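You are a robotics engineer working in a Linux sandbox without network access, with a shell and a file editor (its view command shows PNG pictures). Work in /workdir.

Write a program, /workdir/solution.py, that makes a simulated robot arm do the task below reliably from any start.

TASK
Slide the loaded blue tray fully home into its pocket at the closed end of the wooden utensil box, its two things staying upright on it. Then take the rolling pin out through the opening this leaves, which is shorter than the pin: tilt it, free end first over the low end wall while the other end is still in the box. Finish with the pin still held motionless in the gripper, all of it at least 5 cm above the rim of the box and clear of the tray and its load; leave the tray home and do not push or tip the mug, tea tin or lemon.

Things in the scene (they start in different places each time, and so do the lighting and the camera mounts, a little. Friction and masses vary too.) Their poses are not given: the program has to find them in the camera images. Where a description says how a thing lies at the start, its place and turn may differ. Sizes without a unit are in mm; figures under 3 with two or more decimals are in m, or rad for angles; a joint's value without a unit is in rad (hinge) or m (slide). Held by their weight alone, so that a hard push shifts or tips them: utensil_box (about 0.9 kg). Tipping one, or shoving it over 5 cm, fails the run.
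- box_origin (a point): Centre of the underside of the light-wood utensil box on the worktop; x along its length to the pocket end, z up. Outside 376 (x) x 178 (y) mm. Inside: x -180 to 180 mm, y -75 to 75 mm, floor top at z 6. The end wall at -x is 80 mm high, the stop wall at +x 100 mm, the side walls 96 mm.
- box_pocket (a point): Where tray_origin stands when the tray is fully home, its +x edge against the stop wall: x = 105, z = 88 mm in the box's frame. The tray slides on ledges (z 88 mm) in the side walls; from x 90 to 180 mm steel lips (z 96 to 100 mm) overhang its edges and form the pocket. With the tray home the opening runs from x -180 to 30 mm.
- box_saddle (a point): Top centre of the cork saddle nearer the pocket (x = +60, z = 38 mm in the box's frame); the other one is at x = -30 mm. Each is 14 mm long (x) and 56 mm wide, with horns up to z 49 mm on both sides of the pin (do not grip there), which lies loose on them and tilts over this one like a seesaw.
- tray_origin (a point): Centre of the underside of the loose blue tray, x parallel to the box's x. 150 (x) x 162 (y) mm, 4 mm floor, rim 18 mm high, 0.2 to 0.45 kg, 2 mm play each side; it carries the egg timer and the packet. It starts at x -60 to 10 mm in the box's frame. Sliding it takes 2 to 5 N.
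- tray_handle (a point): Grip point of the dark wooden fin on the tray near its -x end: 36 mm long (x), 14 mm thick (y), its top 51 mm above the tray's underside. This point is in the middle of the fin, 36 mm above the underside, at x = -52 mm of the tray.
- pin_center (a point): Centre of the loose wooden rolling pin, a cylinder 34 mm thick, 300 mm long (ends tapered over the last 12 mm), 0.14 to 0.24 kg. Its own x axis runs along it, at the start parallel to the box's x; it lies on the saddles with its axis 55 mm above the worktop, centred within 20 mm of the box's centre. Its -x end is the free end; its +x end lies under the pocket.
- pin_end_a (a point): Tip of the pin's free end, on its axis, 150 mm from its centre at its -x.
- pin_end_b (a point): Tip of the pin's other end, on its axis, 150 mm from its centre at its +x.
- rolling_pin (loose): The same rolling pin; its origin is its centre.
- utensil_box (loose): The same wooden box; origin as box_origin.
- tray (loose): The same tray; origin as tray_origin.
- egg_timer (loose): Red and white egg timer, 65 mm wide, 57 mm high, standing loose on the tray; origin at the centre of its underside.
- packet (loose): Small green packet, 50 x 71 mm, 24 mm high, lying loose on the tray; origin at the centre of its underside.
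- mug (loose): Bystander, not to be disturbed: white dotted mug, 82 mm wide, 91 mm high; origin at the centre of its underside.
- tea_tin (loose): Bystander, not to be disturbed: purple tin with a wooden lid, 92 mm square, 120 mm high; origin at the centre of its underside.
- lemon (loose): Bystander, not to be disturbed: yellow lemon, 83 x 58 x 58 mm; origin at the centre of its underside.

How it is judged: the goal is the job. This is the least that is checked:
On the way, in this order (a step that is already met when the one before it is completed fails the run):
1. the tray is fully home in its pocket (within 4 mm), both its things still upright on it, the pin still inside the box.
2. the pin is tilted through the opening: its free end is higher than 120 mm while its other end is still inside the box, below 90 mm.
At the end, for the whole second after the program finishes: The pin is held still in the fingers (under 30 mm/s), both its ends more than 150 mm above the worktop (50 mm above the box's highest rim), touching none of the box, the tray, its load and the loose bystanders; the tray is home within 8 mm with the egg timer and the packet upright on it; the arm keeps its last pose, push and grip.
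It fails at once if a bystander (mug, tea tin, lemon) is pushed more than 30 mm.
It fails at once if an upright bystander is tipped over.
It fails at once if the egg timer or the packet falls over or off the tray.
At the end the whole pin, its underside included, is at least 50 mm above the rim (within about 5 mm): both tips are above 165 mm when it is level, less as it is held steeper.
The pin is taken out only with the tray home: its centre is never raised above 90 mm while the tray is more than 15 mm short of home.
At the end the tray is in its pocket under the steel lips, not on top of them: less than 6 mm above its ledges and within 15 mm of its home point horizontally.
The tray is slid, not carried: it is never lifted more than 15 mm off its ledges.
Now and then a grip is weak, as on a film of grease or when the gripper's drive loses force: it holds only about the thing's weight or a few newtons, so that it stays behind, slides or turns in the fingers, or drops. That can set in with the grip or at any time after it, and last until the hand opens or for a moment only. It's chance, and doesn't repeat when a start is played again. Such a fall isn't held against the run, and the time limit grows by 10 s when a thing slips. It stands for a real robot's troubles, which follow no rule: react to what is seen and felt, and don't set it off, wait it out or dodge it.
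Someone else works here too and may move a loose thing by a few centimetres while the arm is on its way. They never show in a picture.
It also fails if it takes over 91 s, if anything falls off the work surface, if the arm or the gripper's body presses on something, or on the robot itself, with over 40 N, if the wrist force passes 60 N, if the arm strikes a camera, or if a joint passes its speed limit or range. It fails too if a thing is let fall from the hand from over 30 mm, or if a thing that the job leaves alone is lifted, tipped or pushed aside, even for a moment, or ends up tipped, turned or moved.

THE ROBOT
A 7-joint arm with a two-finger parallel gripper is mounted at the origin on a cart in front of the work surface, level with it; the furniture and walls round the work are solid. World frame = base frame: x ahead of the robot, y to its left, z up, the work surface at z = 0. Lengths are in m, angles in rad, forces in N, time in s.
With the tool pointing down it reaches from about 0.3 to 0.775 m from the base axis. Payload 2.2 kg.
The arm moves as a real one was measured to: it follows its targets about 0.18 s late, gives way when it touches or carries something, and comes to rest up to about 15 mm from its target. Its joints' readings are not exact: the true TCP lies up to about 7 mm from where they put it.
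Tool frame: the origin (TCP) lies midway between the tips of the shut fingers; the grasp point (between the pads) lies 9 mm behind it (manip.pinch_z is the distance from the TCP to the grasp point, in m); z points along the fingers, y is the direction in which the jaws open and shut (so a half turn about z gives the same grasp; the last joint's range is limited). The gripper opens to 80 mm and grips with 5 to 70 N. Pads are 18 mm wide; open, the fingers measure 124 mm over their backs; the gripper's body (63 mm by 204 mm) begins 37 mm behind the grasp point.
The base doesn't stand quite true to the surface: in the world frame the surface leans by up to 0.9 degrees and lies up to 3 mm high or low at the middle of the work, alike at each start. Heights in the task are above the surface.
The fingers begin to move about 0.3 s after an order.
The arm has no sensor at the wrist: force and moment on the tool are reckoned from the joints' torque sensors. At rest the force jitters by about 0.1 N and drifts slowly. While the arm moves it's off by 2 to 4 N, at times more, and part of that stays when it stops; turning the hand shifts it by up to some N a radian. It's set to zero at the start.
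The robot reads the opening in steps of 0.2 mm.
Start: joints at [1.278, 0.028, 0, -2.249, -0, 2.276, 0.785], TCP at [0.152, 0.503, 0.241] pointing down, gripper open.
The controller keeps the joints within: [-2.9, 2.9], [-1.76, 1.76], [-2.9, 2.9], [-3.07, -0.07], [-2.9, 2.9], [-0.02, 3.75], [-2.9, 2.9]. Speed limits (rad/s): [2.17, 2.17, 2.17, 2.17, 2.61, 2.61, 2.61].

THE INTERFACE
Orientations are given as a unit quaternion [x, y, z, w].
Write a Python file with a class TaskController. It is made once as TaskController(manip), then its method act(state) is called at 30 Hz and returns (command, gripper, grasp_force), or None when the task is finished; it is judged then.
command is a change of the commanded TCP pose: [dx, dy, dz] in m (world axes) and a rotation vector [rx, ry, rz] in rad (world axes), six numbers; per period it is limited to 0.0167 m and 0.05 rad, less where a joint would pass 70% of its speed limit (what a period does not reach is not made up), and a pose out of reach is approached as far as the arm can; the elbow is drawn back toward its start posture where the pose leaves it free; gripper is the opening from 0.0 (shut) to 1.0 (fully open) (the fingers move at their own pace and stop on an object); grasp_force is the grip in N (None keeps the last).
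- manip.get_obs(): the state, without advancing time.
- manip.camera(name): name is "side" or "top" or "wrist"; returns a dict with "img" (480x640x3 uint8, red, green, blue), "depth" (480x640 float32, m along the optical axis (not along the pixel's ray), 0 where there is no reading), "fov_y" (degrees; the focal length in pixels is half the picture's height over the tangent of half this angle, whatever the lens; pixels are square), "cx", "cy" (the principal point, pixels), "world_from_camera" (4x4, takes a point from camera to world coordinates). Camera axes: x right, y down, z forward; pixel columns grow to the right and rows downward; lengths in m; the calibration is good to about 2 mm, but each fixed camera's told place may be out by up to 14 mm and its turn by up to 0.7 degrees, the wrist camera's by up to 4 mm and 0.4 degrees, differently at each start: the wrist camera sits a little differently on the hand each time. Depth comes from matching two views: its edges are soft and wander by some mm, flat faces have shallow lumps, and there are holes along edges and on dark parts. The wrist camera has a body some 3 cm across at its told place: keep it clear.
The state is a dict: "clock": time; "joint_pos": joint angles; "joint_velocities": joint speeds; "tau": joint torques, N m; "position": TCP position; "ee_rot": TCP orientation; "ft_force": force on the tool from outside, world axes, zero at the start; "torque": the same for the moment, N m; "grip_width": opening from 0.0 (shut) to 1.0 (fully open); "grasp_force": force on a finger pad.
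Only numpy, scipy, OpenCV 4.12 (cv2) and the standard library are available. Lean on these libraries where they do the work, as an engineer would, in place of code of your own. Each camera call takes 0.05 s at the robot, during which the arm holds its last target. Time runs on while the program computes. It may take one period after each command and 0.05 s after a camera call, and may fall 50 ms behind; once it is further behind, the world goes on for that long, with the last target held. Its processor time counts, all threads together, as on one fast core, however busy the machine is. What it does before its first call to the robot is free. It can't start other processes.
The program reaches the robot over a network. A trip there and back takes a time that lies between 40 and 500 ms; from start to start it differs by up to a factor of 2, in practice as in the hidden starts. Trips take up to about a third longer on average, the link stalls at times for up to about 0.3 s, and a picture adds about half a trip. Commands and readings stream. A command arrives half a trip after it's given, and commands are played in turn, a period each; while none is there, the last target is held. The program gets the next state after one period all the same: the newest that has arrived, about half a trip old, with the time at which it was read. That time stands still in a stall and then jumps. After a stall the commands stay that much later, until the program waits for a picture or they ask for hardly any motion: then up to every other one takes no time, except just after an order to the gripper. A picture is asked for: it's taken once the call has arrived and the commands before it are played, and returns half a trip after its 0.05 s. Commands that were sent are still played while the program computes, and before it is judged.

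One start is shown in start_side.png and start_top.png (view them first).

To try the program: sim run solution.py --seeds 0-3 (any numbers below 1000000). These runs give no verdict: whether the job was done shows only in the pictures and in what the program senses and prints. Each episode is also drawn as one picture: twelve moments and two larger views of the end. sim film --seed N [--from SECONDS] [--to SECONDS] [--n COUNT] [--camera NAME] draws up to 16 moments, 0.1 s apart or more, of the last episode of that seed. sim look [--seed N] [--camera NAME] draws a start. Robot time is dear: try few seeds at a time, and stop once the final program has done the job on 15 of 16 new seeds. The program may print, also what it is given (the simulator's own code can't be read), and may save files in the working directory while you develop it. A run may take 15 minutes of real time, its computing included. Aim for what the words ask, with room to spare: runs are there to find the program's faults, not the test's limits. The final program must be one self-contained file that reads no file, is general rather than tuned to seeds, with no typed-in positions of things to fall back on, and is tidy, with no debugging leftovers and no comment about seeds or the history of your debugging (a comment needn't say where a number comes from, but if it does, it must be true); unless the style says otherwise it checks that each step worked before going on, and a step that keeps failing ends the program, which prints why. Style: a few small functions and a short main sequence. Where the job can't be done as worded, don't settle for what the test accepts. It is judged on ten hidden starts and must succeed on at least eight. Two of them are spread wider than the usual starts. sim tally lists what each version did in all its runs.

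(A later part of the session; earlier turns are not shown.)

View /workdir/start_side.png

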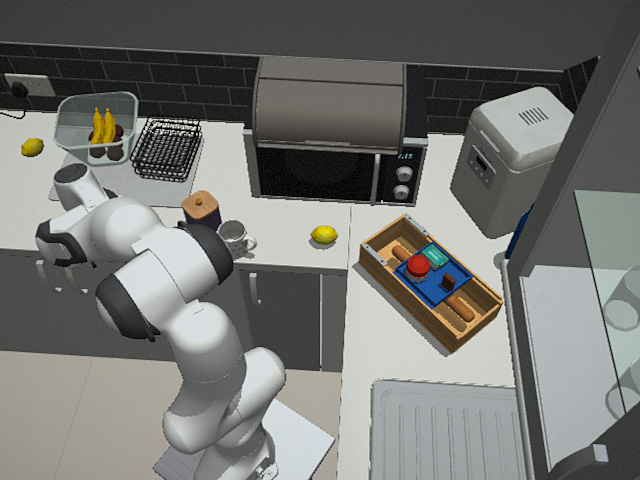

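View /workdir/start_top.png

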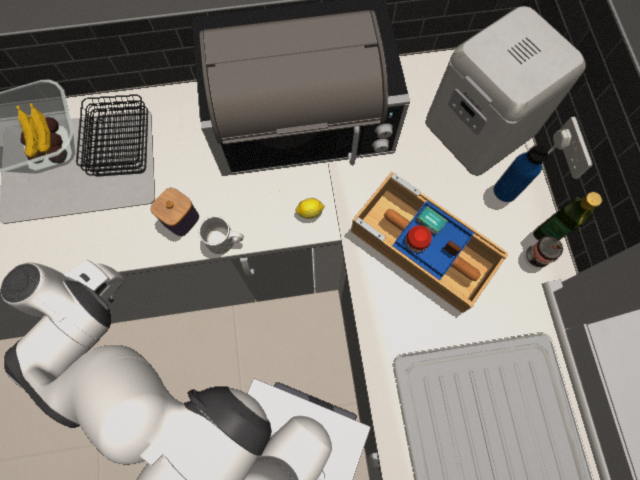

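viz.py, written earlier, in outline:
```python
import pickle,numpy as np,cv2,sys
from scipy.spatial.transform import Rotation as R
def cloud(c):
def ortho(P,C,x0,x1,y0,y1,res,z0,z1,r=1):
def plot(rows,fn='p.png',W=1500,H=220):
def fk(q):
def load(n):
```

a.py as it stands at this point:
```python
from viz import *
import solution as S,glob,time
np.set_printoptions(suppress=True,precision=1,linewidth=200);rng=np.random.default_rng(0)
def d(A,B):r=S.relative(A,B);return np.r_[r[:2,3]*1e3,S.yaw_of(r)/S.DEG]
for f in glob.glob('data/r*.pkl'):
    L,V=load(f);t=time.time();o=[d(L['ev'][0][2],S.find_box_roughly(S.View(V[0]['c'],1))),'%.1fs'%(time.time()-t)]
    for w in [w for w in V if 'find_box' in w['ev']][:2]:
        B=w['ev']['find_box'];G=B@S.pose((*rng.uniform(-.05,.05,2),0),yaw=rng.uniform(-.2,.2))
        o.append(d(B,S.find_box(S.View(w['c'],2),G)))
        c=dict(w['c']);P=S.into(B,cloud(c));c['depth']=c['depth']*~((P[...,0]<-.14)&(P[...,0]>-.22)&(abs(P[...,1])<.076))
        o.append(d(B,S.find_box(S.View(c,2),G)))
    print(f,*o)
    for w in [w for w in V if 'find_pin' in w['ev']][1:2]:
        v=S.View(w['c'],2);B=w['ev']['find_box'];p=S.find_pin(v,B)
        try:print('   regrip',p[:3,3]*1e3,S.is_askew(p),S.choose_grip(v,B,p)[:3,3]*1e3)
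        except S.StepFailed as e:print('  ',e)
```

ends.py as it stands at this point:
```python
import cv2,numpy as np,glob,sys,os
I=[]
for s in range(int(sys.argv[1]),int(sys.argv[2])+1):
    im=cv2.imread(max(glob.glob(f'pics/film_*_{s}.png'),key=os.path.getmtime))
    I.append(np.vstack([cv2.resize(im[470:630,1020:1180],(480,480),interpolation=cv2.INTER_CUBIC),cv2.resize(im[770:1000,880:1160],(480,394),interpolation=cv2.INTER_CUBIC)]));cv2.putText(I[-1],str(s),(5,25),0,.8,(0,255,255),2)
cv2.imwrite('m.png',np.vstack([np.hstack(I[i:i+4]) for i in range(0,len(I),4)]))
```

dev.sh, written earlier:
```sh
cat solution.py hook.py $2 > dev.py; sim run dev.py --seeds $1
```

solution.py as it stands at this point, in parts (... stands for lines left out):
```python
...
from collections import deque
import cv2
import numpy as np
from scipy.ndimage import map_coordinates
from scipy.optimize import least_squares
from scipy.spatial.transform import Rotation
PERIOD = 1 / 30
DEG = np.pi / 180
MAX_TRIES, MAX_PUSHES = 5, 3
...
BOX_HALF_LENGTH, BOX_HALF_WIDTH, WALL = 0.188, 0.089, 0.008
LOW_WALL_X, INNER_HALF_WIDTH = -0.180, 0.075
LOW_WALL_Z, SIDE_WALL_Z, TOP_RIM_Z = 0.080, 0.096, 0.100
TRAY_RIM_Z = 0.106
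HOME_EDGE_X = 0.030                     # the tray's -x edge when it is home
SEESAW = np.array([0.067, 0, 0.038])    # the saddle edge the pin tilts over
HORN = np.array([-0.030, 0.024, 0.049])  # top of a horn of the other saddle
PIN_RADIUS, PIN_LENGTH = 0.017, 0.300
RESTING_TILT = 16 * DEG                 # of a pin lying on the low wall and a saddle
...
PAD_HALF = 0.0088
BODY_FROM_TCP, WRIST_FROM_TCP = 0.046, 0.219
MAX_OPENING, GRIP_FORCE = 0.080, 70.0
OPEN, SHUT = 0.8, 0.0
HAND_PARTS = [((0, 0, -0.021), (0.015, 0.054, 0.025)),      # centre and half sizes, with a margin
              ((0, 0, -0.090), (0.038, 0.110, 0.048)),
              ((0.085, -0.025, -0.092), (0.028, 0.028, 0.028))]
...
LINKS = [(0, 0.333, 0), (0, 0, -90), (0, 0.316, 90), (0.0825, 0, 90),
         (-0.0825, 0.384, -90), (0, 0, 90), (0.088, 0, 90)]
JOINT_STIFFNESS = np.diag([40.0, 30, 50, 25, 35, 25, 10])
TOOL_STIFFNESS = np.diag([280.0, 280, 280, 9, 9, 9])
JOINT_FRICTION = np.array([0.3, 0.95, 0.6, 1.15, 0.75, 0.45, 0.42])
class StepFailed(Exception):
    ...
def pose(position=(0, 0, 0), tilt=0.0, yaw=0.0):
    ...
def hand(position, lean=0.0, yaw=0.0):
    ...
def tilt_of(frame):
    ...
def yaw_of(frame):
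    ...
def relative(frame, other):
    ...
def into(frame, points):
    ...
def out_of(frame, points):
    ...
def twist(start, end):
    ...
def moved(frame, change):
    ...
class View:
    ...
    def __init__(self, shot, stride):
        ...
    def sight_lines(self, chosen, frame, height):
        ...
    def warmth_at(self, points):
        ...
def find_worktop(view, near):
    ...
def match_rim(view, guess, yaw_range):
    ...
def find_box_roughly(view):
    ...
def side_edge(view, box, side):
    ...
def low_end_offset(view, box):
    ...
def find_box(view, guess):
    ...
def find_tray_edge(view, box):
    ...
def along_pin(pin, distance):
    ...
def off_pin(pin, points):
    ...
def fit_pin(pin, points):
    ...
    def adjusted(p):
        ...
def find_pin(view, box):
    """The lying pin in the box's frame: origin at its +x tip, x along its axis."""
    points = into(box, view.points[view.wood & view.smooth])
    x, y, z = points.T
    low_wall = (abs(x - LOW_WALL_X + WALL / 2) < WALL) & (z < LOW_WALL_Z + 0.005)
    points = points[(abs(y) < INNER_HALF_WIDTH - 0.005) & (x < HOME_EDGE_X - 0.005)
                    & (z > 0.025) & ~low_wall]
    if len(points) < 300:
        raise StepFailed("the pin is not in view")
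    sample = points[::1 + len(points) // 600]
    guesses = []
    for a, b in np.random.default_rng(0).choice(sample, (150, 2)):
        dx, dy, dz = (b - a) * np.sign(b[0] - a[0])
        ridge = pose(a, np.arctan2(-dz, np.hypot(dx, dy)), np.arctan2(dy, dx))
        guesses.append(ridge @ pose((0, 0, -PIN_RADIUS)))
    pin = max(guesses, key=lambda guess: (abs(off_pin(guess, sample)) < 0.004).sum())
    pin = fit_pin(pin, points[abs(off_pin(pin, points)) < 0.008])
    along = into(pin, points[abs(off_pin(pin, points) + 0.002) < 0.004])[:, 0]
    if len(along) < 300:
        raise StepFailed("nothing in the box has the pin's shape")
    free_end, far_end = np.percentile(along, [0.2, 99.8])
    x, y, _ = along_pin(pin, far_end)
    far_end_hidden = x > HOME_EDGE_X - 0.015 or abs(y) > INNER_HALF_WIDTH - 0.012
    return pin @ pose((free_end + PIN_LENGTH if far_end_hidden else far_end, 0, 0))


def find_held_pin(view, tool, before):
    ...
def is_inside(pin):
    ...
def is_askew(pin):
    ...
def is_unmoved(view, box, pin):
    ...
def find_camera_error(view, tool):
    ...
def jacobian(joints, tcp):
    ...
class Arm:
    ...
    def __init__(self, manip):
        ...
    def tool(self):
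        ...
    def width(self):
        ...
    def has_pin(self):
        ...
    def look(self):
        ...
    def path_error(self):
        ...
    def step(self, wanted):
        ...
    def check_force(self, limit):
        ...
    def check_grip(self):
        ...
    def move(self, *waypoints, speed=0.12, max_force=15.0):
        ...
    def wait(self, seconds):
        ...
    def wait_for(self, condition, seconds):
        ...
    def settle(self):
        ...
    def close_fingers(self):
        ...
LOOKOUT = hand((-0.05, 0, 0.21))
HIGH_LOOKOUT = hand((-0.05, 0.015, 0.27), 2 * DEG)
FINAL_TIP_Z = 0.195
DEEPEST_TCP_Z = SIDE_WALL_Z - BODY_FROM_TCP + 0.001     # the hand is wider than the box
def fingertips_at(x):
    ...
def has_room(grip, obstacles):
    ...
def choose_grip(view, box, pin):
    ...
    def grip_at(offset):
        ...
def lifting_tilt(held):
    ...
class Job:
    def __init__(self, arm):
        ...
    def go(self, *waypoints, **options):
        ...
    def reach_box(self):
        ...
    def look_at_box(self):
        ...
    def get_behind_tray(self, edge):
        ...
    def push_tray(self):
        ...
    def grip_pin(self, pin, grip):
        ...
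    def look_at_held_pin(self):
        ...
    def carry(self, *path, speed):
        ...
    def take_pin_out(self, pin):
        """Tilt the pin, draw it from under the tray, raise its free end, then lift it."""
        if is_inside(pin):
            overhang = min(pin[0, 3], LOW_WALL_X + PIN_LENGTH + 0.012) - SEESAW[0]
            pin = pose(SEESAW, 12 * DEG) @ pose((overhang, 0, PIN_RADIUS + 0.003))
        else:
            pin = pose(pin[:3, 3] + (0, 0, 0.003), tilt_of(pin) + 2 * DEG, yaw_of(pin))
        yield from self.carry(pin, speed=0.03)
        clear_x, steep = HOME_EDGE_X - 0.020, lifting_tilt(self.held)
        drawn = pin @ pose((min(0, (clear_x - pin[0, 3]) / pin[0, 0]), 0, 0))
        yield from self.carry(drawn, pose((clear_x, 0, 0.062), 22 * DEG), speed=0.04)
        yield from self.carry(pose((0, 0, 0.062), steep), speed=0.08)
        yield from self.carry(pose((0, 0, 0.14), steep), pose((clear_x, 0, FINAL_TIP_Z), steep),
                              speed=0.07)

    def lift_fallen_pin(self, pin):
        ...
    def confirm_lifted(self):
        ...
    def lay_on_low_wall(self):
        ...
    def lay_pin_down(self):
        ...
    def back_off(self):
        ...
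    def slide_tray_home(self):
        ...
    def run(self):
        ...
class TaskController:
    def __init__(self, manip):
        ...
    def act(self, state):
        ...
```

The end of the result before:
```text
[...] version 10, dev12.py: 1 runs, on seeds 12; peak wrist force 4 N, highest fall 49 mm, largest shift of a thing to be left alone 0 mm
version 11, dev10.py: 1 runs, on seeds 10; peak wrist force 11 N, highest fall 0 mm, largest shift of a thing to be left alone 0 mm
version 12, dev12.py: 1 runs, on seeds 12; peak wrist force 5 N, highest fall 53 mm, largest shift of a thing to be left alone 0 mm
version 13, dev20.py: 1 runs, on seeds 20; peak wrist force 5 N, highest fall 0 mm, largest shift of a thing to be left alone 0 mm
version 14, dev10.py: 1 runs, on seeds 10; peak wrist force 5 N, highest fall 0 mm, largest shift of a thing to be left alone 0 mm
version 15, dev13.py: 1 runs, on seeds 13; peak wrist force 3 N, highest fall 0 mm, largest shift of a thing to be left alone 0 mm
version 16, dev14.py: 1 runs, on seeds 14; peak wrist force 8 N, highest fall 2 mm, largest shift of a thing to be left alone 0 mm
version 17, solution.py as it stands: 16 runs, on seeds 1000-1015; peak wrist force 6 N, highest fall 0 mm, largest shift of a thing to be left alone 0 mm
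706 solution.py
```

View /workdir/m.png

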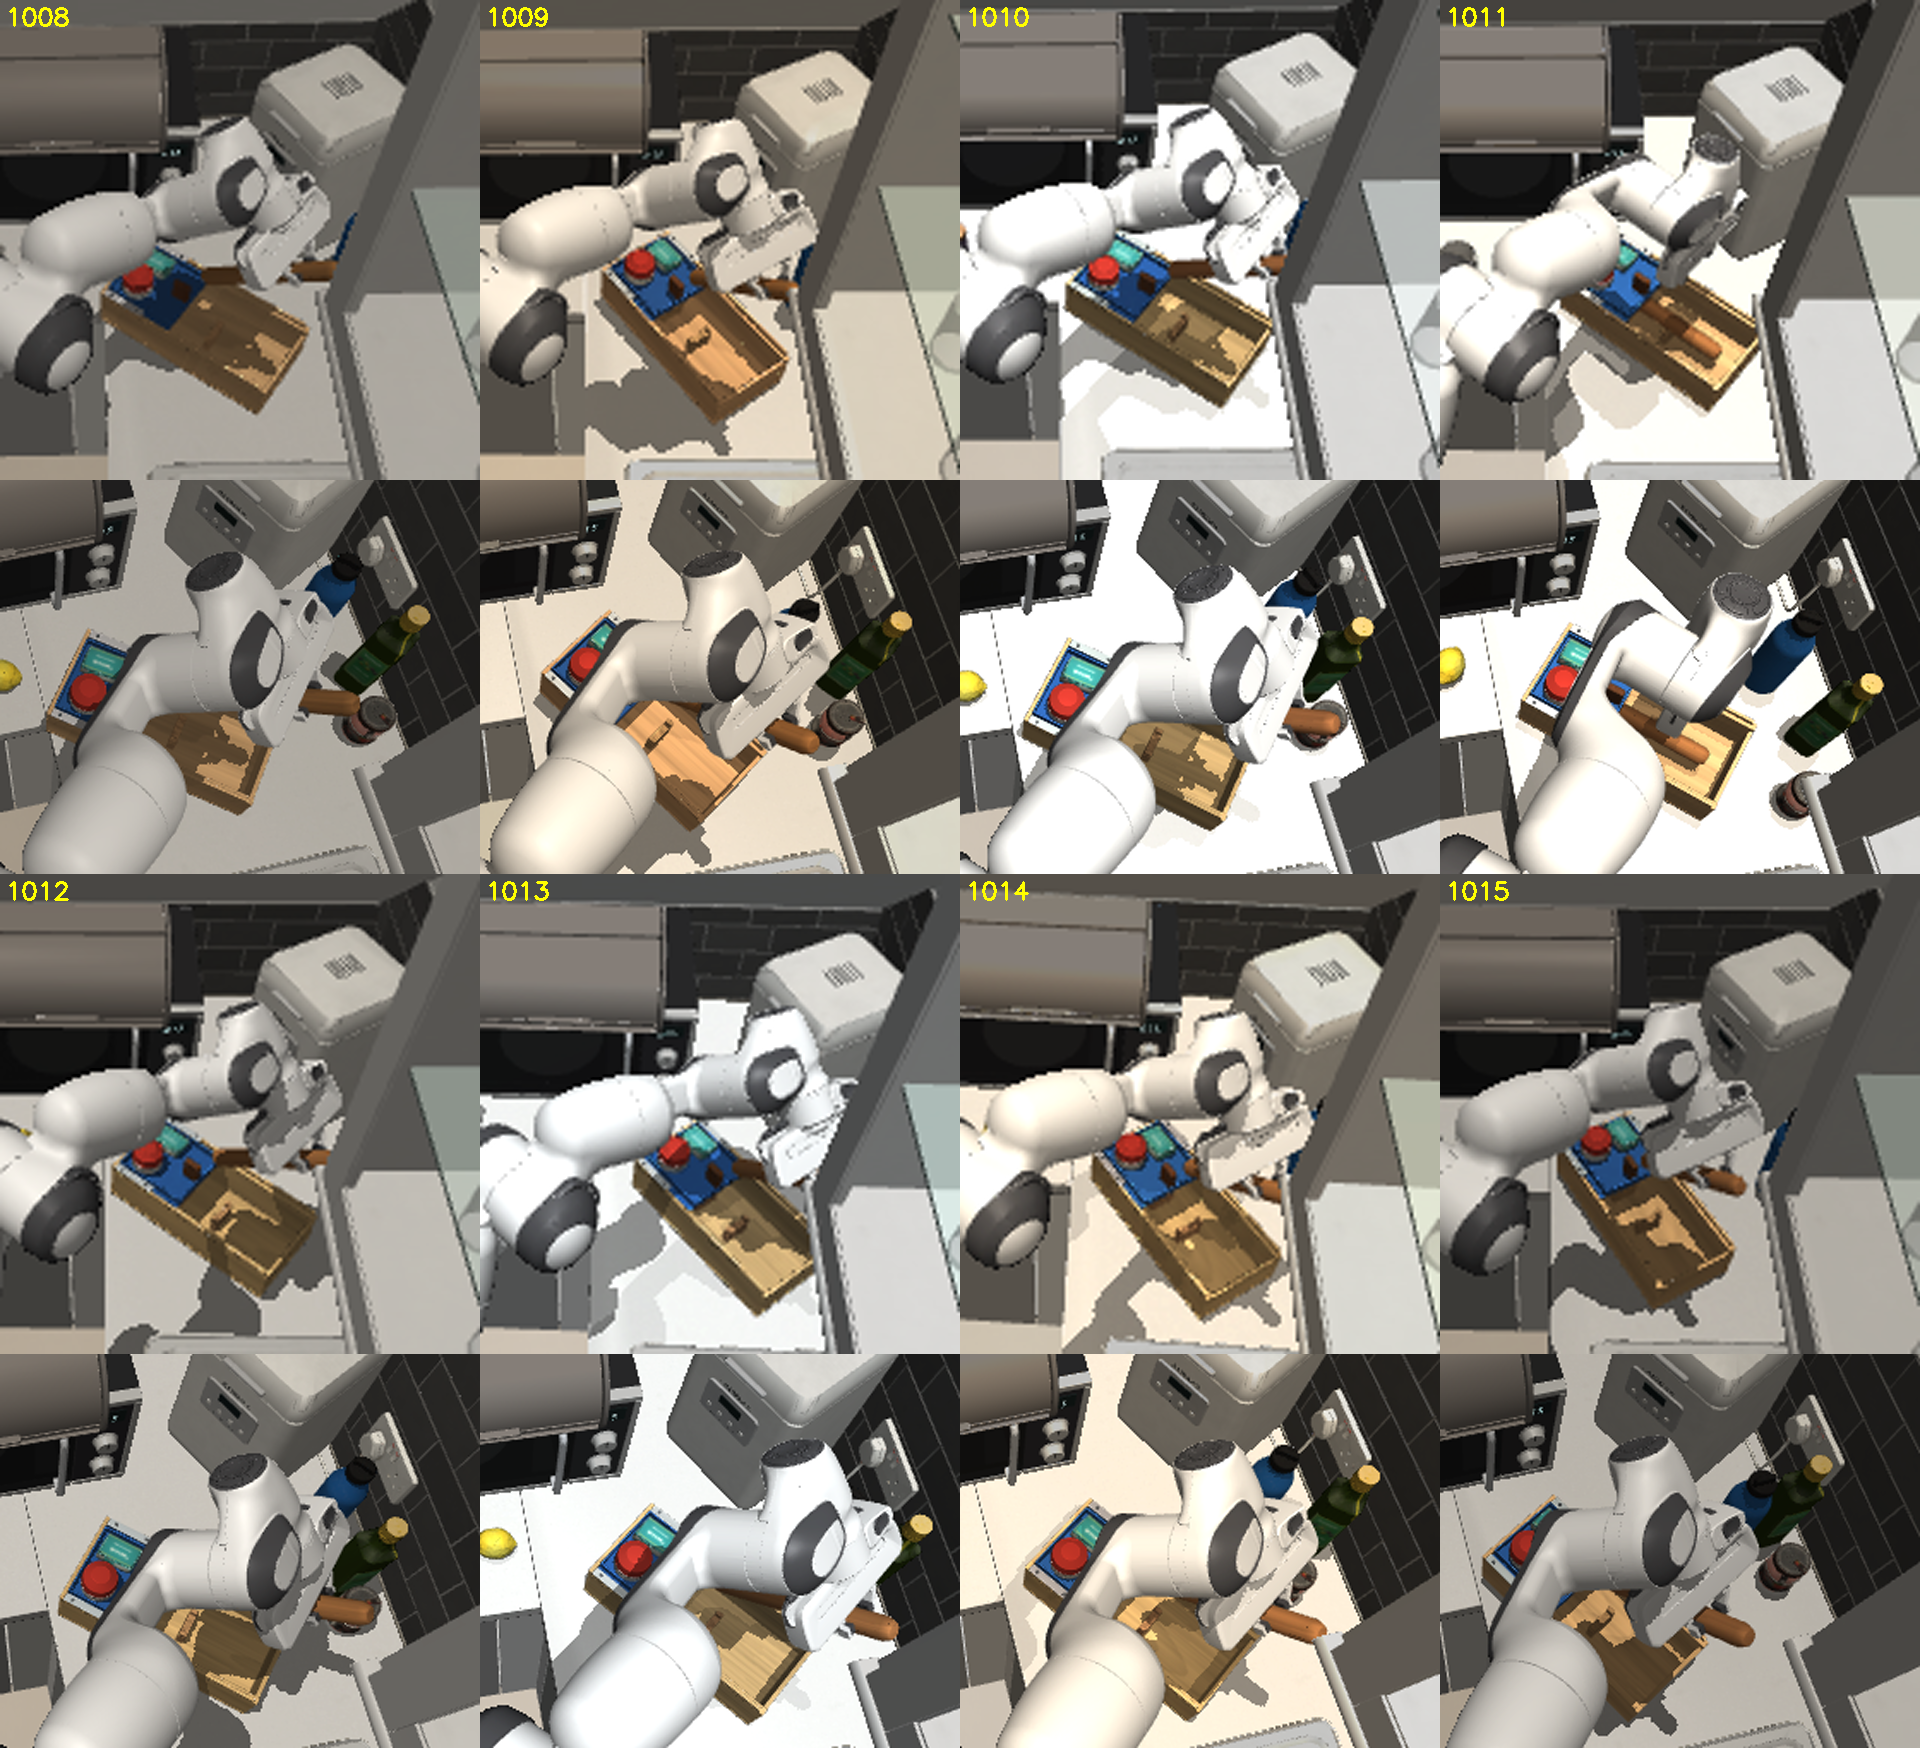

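```bash
cd /workdir; cat > a.py <<'E'
from viz import *
import solution as S,glob
for f in glob.glob('data/r*.pkl'):
    L,V=load(f)
    for w,n in zip(V,V[1:]):
        if 'find_pin' in w['ev'] and not n['ev'] and n['T'][2,3]<.2:
            v=S.View(n['c'],2);B=w['ev']['find_box'];P=S.into(B,v.points);P[:,1]=abs(P[:,1]);k=v.blue&(P[:,:2]<(.022,.075)).all(1)
            print(f,(abs(S.off_pin(B@w['ev']['find_pin'],v.points))<.003).sum(),(abs(P-S.HORN)<.005).all(1).sum(),k.sum(),S.into(n['T'],v.points[k]).mean(0).round(3) if k.any() else '')
E
python3 a.py; sim film --seed 1011 --from 17 --to 23 --n 8 --camera wrist; cp $(ls -t pics/*|head -1) f1.png
```

View /workdir/f1.png

```text
data/r6873.pkl 9974 215 0 
data/r91111.pkl 11339 225 0 
data/r91111.pkl 10850 169 0 
data/r60183.pkl 11366 195 0 
data/r60183.pkl 9748 0 0 
data/r92877.pkl 10554 199 0 
data/r92877.pkl 9822 47 0 
data/r71233.pkl 11351 199 0 
data/r71233.pkl 13157 93 0 
data/r7083.pkl 10325 216 0 
data/r16982.pkl 11349 208 0 
data/r16982.pkl 11392 167 0 
data/r88813.pkl 12004 284 0 
data/r46202.pkl 10555 186 0 
data/r93728.pkl 11392 195 0 
data/r42957.pkl 11305 238 0 
data/r73205.pkl 11596 264 0 
data/r77305.pkl 10607 220 0 
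data/r15814.pkl 9828 0 0 
data/r15814.pkl 10752 141 0 
data/r15814.pkl 10633 130 0 
data/r15814.pkl 10822 135 0 
data/r37698.pkl 10486 179 0 
picture: /workdir/pics/part_3_1011.png
```

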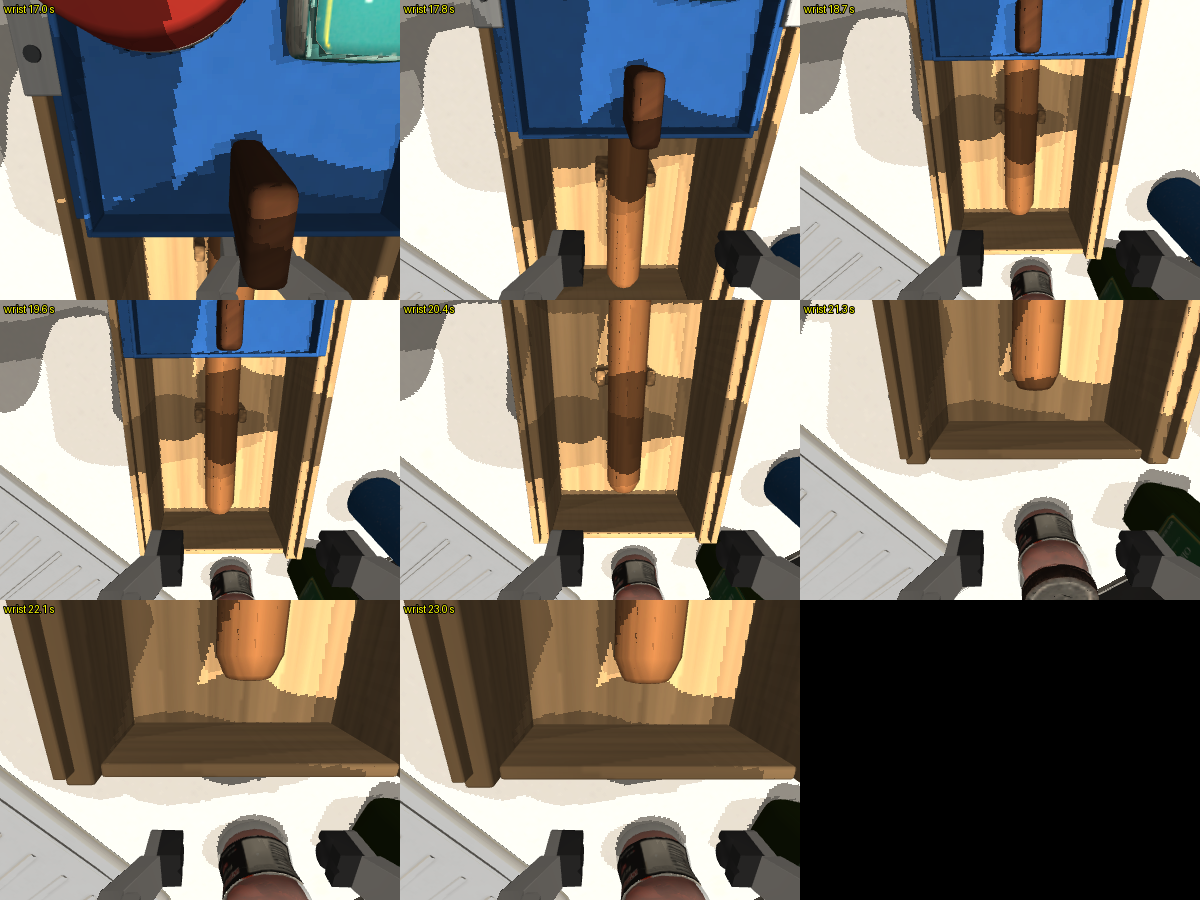

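```bash
cd /workdir; python3 - <<'E'
s=open('solution.py').read()
def rep(a,b):
    global s
    assert a in s,a
    s=s.replace(a,b)
rep('''    along = into(pin, points[abs(off_pin(pin, points) + 0.002) < 0.004])[:, 0]
''','''    along = np.sort(into(pin, points[abs(off_pin(pin, points) + 0.002) < 0.004])[:, 0])
    # Other things may stand in line with the pin: keep the unbroken stretch.
    along = max(np.split(along, np.flatnonzero(np.diff(along) > 0.008) + 1), key=len)
''')
rep('''        drawn = pin @ pose((min(0, (clear_x - pin[0, 3]) / pin[0, 0]), 0, 0))
        yield from self.carry(drawn, pose((clear_x, 0, 0.062), 22 * DEG), speed=0.04)''','''        past_saddle = pin @ pose((min(0, (SEESAW[0] - 0.024 - pin[0, 3]) / pin[0, 0]), 0, 0))
        yield from self.carry(past_saddle, pose((clear_x, 0, 0.060), 22 * DEG), speed=0.035)''')
open('solution.py','w').write(s)
E
cat > a.py <<'E'
from viz import *
import solution as S,glob
o=[]
for f in glob.glob('data/r*.pkl'):
    L,V=load(f)
    for w in V:
        if 'find_pin' in w['ev']:
            try:o.append(round(1e3*np.linalg.norm((S.find_pin(S.View(w['c'],2),w['ev']['find_box'])-w['ev']['find_pin'])[:3,3]),1))
            except S.StepFailed as e:o.append(f)
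print(*o)
E
python3 a.py; sh dev.sh 1011; python3 judge.py 1
python3 - <<'E'
from viz import *
import solution as S,glob,os
L,V=load(max(glob.glob('data/r*.pkl'),key=os.path.getmtime));v=S.View(V[0]['c'],1);P=S.into(L['ev'][0][2],v.points[v.smooth]);P=P[(abs(P[:,1])<.03)&(P[:,0]<-.21)&(P[:,0]>-.4)&(P[:,2]>.03)&(P[:,2]<.2)];print('jar',np.percentile(P,[50,98],axis=0))
E
```

```text
0.0 0.0 0.0 0.0 0.0 0.0 0.0 0.0 0.0 0.0 0.0 0.0 0.0 0.0 0.0 0.0 0.0 0.0 0.0 25.7 0.0 0.0 0.0 0.0
seed 1011: ran (41.13 s, 0.55 s of it while the program computed)
  peaks (forces smoothed over 0.04 s; joint_speed as a share of its limit): {'wrist_N': 4.74, 'joint_speed': 0.33}
  printed:
      0.0 find_box_roughly [ 682.1 -141.7   -4.7] tilt -0.60 yaw 79.50 roll -0.02
      4.9 find_camera_error [-1.5 -2.7  0.3]
      5.8 find_box [ 669.4 -152.2   -0.2] tilt 0.76 yaw 79.24 roll -0.61
      5.8 find_tray_edge -122.0
      8.3 find_box [ 669.2 -148.8   -1.2] tilt 0.58 yaw 79.20 roll -0.63
      8.3 find_tray_edge -121.2
     18.9 find_box [ 669.6 -150.6   -0.4] tilt 0.66 yaw 79.40 roll -0.69
     18.9 find_tray_edge 30.1
     18.9 find_pin [167.5  -0.4  54.7] tilt -0.03 yaw -0.08 roll -0.00
     25.6 find_held_pin [245.4  -7.3  -2.4] tilt 0.01 yaw -2.00 roll -0.09
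     28.5 find_held_pin [245.8  -7.1   0.2] tilt -0.59 yaw -1.96 roll -0.19
     33.6 find_held_pin [245.8  -6.8   1.3] tilt -0.87 yaw -1.94 roll -0.19
     35.8 find_held_pin [245.8  -6.6  -0.5] tilt -0.66 yaw -2.00 roll -0.19
     38.7 find_held_pin [246.2  -7.3   1.2] tilt -0.78 yaw -2.04 roll -0.30
    Done: the pin is held 78 mm above the rim
    END 38.3 w 32.7 /workdir/data/r79103.pkl
seed 1011 drawn, picture: /workdir/pics/film_44_1011.png
1 run
data/r79103.pkl boxmove [0.2 1.7] things [35.9 32.8] cab [69.8 34.1] grip [-77.9  -1.5  51.4] yaw -0.1 pin y5.5 yaw 1.9
     gaps tray/saddle/wall [ 5.3 -3.8 11.4] a_max 289 end b [  7.6   0.2 193.4]
jar [[-0.29301441 -0.00142211  0.06954167]
 [-0.28273698  0.00690813  0.09344474]]
```

```bash
cd /workdir; sed -i 's/^print(\*o)/        if o and o[-1]: print(f,w["t"],o.pop())/' a.py; python3 a.py; sim run solution.py --seeds 2000-2003 | grep -v drawn; sim run solution.py --seeds 2004-2007 | grep -v drawn; python3 ends.py 2000 2007
```

View /workdir/m.png

```text
data/r15814.pkl 25.15 25.7
seed 2000: ran (40.37 s, 0.51 s of it while the program computed)
  peaks (forces smoothed over 0.04 s; joint_speed as a share of its limit): {'wrist_N': 4.97, 'joint_speed': 0.33}
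  printed:
    Done: the pin is held 77 mm above the rim
seed 2001: ran (40.47 s, 0.5 s of it while the program computed)
  peaks (forces smoothed over 0.04 s; joint_speed as a share of its limit): {'wrist_N': 5.81, 'joint_speed': 0.34}
  printed:
    Done: the pin is held 79 mm above the rim
seed 2002: ran (39.7 s, 0.47 s of it while the program computed)
  peaks (forces smoothed over 0.04 s; joint_speed as a share of its limit): {'wrist_N': 3.21, 'joint_speed': 0.32}
  printed:
    Done: the pin is held 77 mm above the rim
seed 2003: ran (38.8 s, 0.38 s of it while the program computed)
  peaks (forces smoothed over 0.04 s; joint_speed as a share of its limit): {'wrist_N': 4.34, 'joint_speed': 0.33}
  printed:
    Done: the pin is held 78 mm above the rim
4 run
seed 2004: ran (39.66 s, 0.46 s of it while the program computed)
  peaks (forces smoothed over 0.04 s; joint_speed as a share of its limit): {'wrist_N': 3.44, 'joint_speed': 0.34}
  printed:
    Done: the pin is held 78 mm above the rim
seed 2005: ran (39.26 s, 0.51 s of it while the program computed)
  peaks (forces smoothed over 0.04 s; joint_speed as a share of its limit): {'wrist_N': 3.99, 'joint_speed': 0.34}
  printed:
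    Done: the pin is held 79 mm above the rim
seed 2006: ran (40.94 s, 0.45 s of it while the program computed)
  peaks (forces smoothed over 0.04 s; joint_speed as a share of its limit): {'wrist_N': 4.65, 'joint_speed': 0.35}
  printed:
    Done: the pin is held 77 mm above the rim
seed 2007: ran (44.7 s, 0.49 s of it while the program computed)
  peaks (forces smoothed over 0.04 s; joint_speed as a share of its limit): {'wrist_N': 5.23, 'joint_speed': 0.35}
  printed:
    Done: the pin is held 77 mm above the rim
4 run
```

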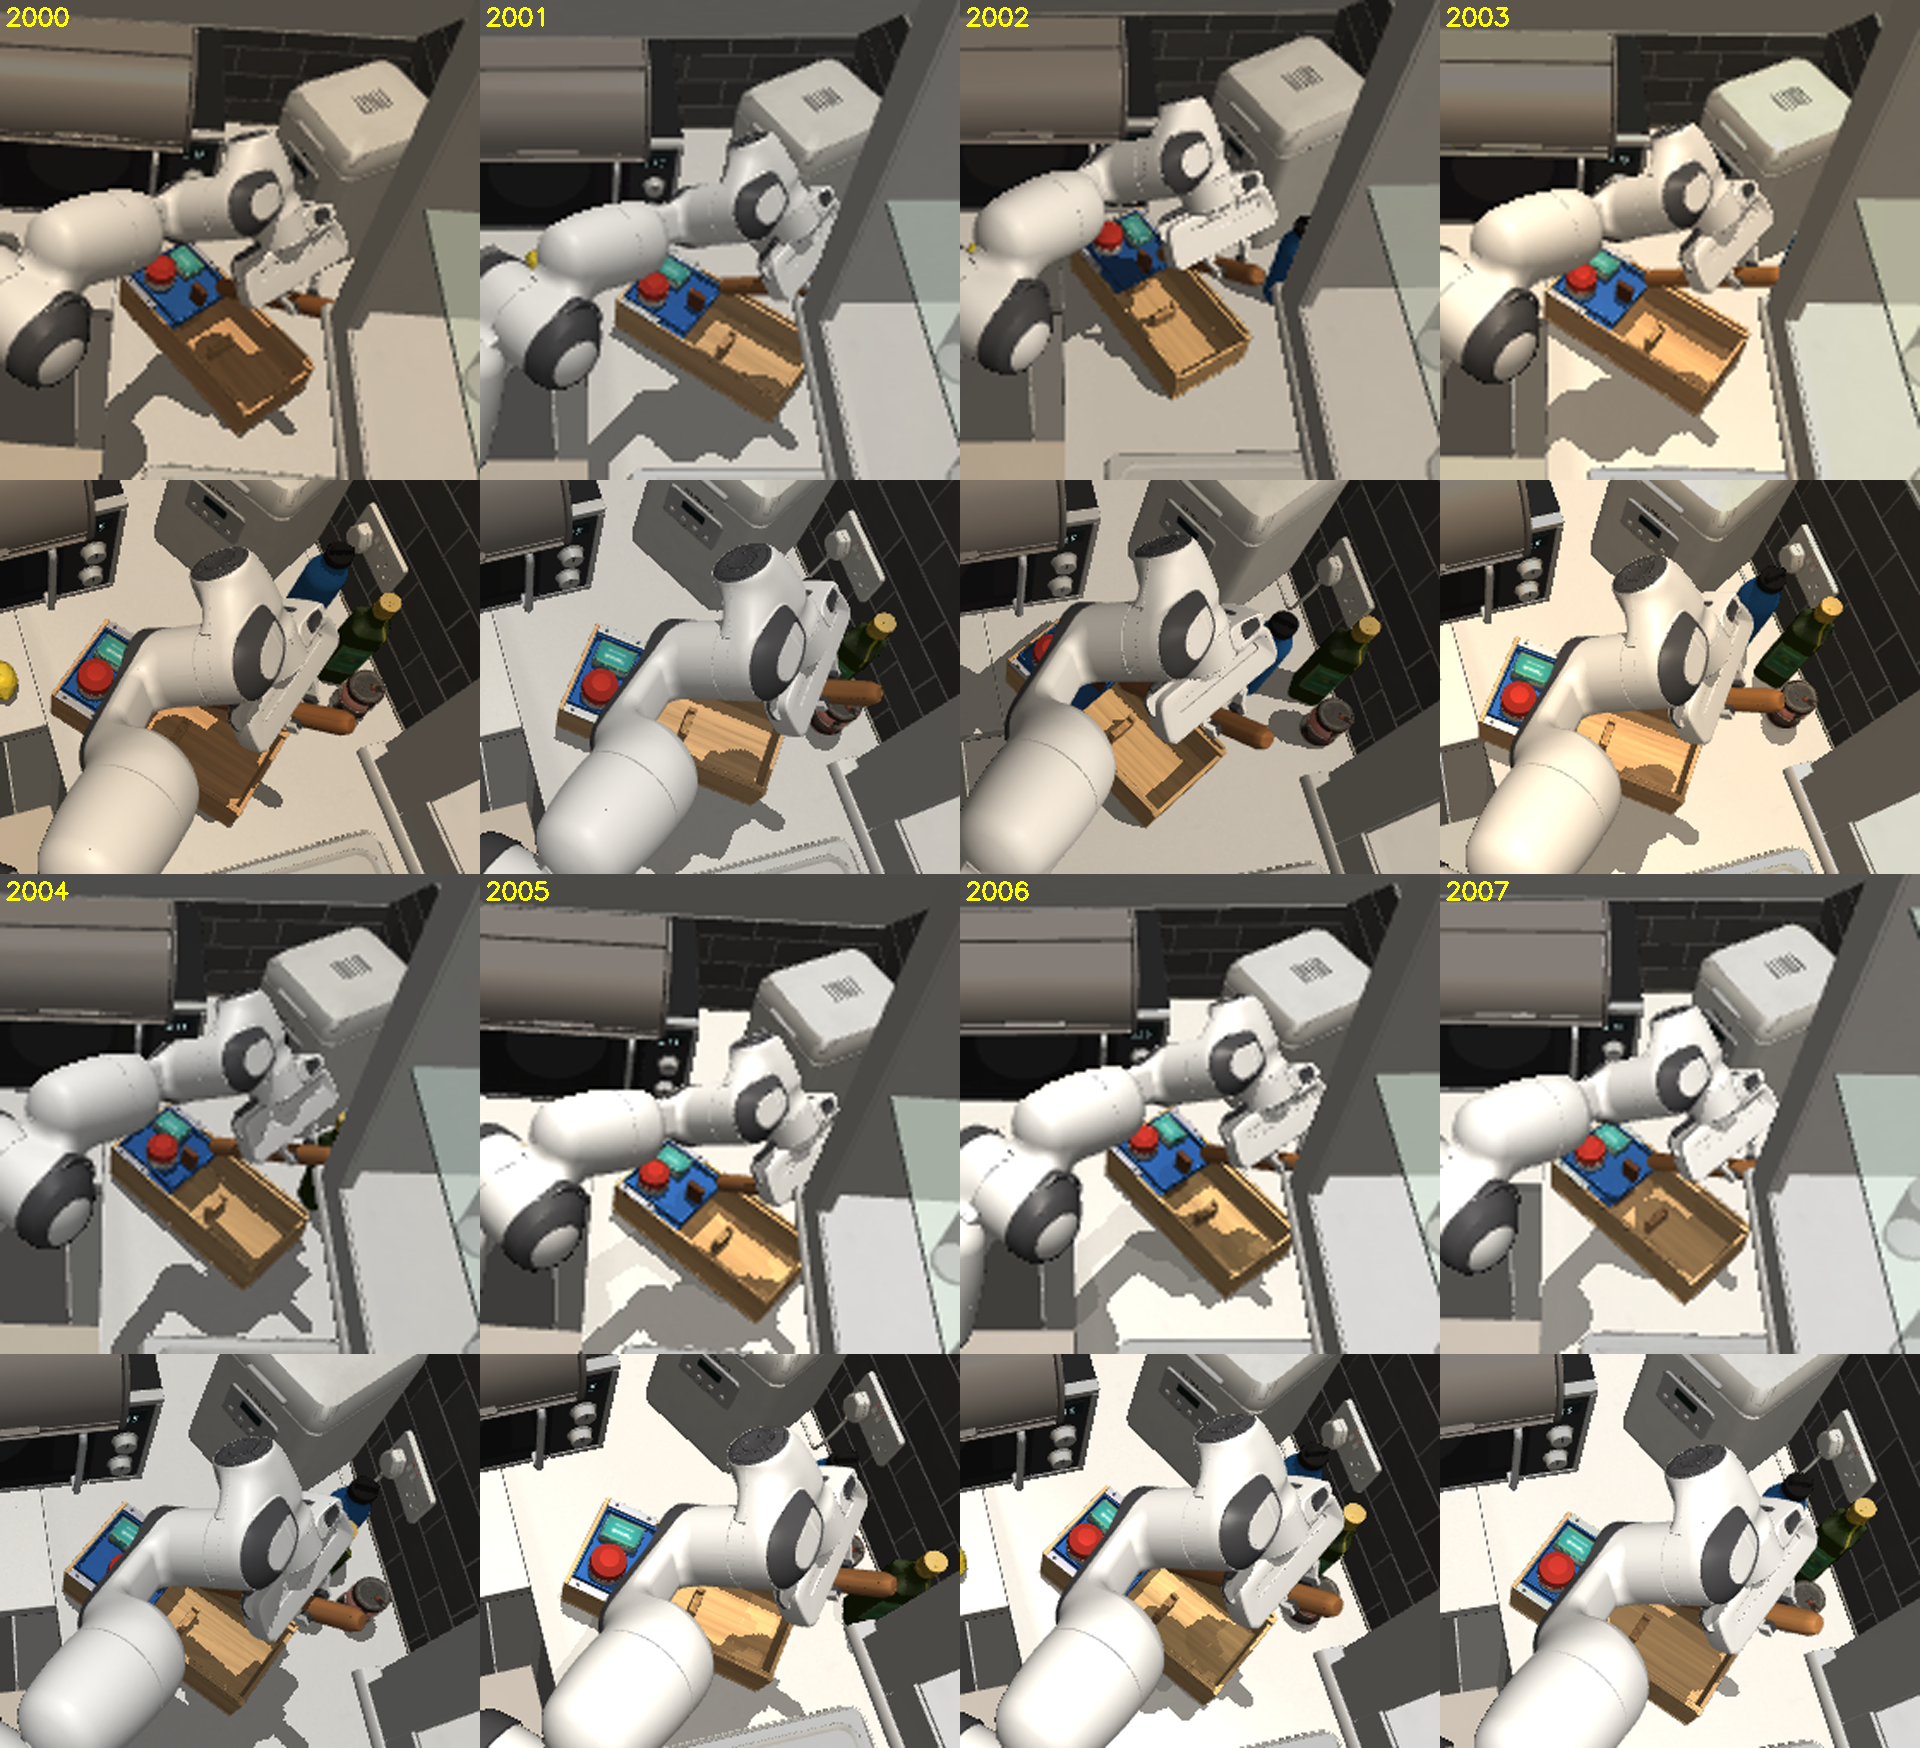

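```bash
cd /workdir; sim run solution.py --seeds 2008-2011 | grep -v drawn; sim run solution.py --seeds 2012-2015 | grep -v drawn; python3 ends.py 2008 2015; sim tally | tail -3
```

View /workdir/m.png

```text
seed 2008: ran (39.95 s, 0.47 s of it while the program computed)
  peaks (forces smoothed over 0.04 s; joint_speed as a share of its limit): {'wrist_N': 5.01, 'joint_speed': 0.34}
  printed:
    Done: the pin is held 77 mm above the rim
seed 2009: ran (38.5 s, 0.47 s of it while the program computed)
  peaks (forces smoothed over 0.04 s; joint_speed as a share of its limit): {'wrist_N': 3.45, 'joint_speed': 0.34}
  printed:
    Done: the pin is held 78 mm above the rim
seed 2010: ran (38.91 s, 0.48 s of it while the program computed)
  peaks (forces smoothed over 0.04 s; joint_speed as a share of its limit): {'wrist_N': 4.4, 'joint_speed': 0.33}
  printed:
    Done: the pin is held 78 mm above the rim
seed 2011: ran (37.98 s, 0.51 s of it while the program computed)
  peaks (forces smoothed over 0.04 s; joint_speed as a share of its limit): {'wrist_N': 2.94, 'joint_speed': 0.31}
  printed:
    Done: the pin is held 79 mm above the rim
4 run
seed 2012: ran (37.42 s, 0.48 s of it while the program computed)
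  peaks (forces smoothed over 0.04 s; joint_speed as a share of its limit): {'wrist_N': 4.51, 'joint_speed': 0.31}
  printed:
    Done: the pin is held 80 mm above the rim
seed 2013: ran (39.95 s, 0.48 s of it while the program computed)
  peaks (forces smoothed over 0.04 s; joint_speed as a share of its limit): {'wrist_N': 4.23, 'joint_speed': 0.36}
  printed:
    Done: the pin is held 78 mm above the rim
seed 2014: ran (39.06 s, 0.44 s of it while the program computed)
  peaks (forces smoothed over 0.04 s; joint_speed as a share of its limit): {'wrist_N': 4.28, 'joint_speed': 0.36}
  printed:
    Done: the pin is held 78 mm above the rim
seed 2015: ran (42.71 s, 0.47 s of it while the program computed)
  peaks (forces smoothed over 0.04 s; joint_speed as a share of its limit): {'wrist_N': 4.76, 'joint_speed': 0.36}
  printed:
    Done: the pin is held 77 mm above the rim
4 run
version 17, solution.py: 16 runs, on seeds 1000-1015; peak wrist force 6 N, highest fall 0 mm, largest shift of a thing to be left alone 0 mm
version 18, dev.py: 1 runs, on seeds 1011; peak wrist force 5 N, highest fall 0 mm, largest shift of a thing to be left alone 0 mm
version 19, solution.py as it stands: 16 runs, on seeds 2000-2015; peak wrist force 6 N, highest fall 0 mm, largest shift of a thing to be left alone 0 mm
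```

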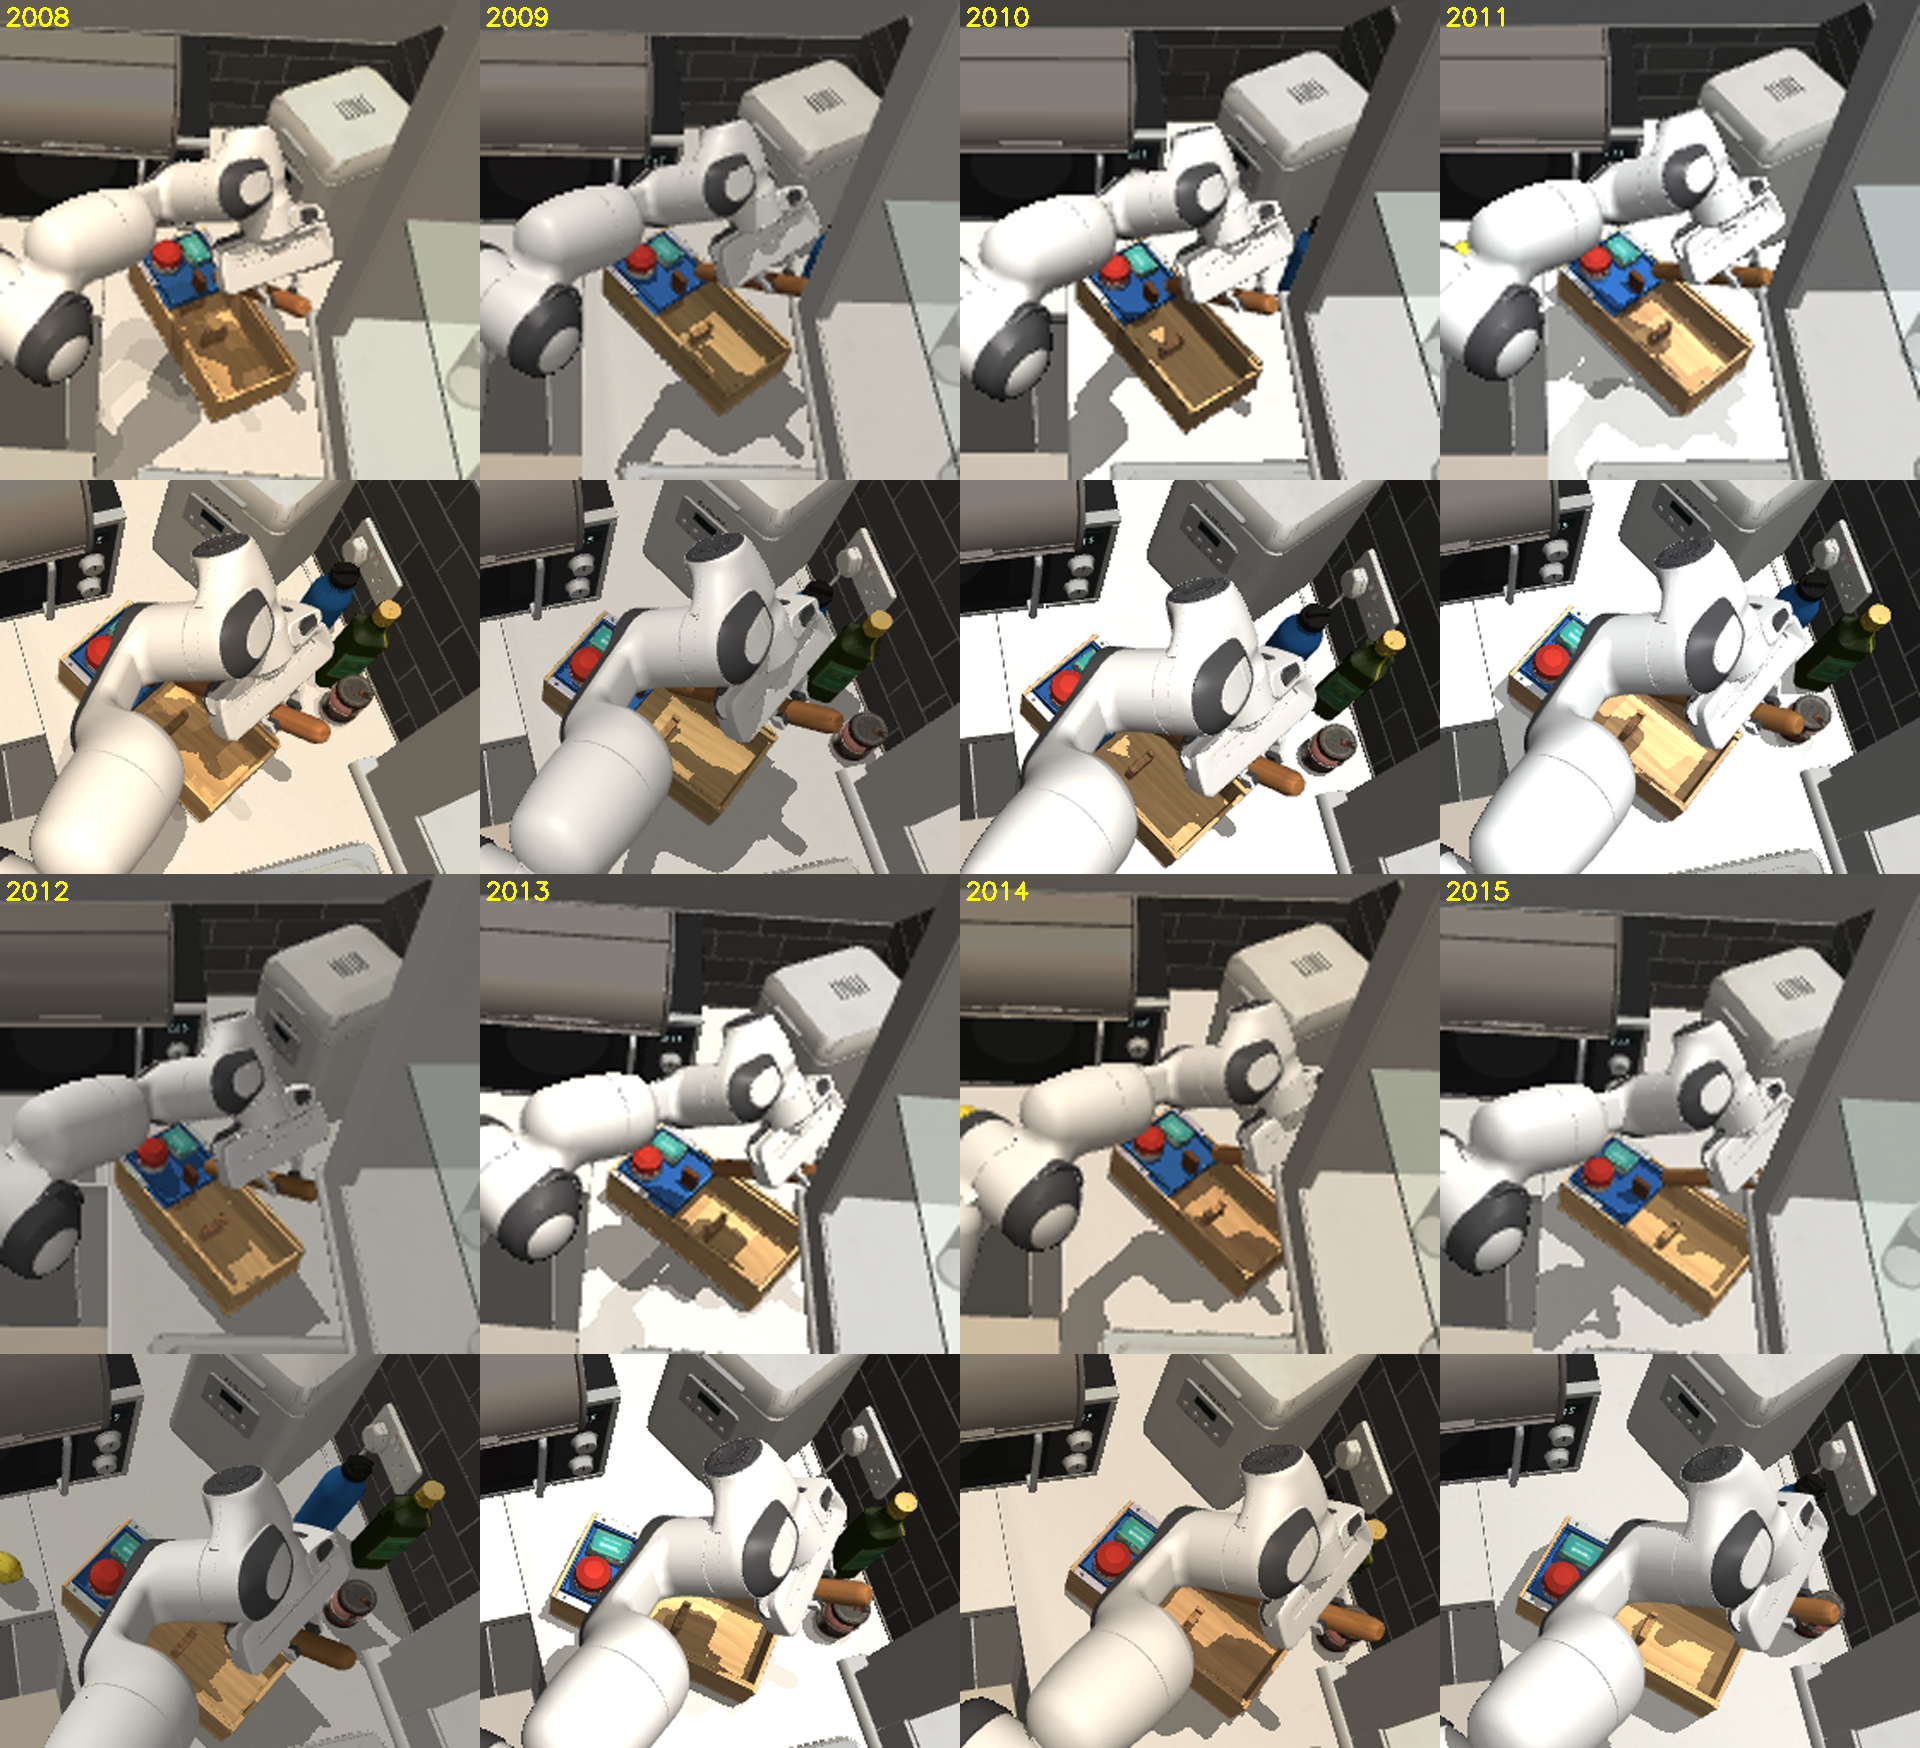

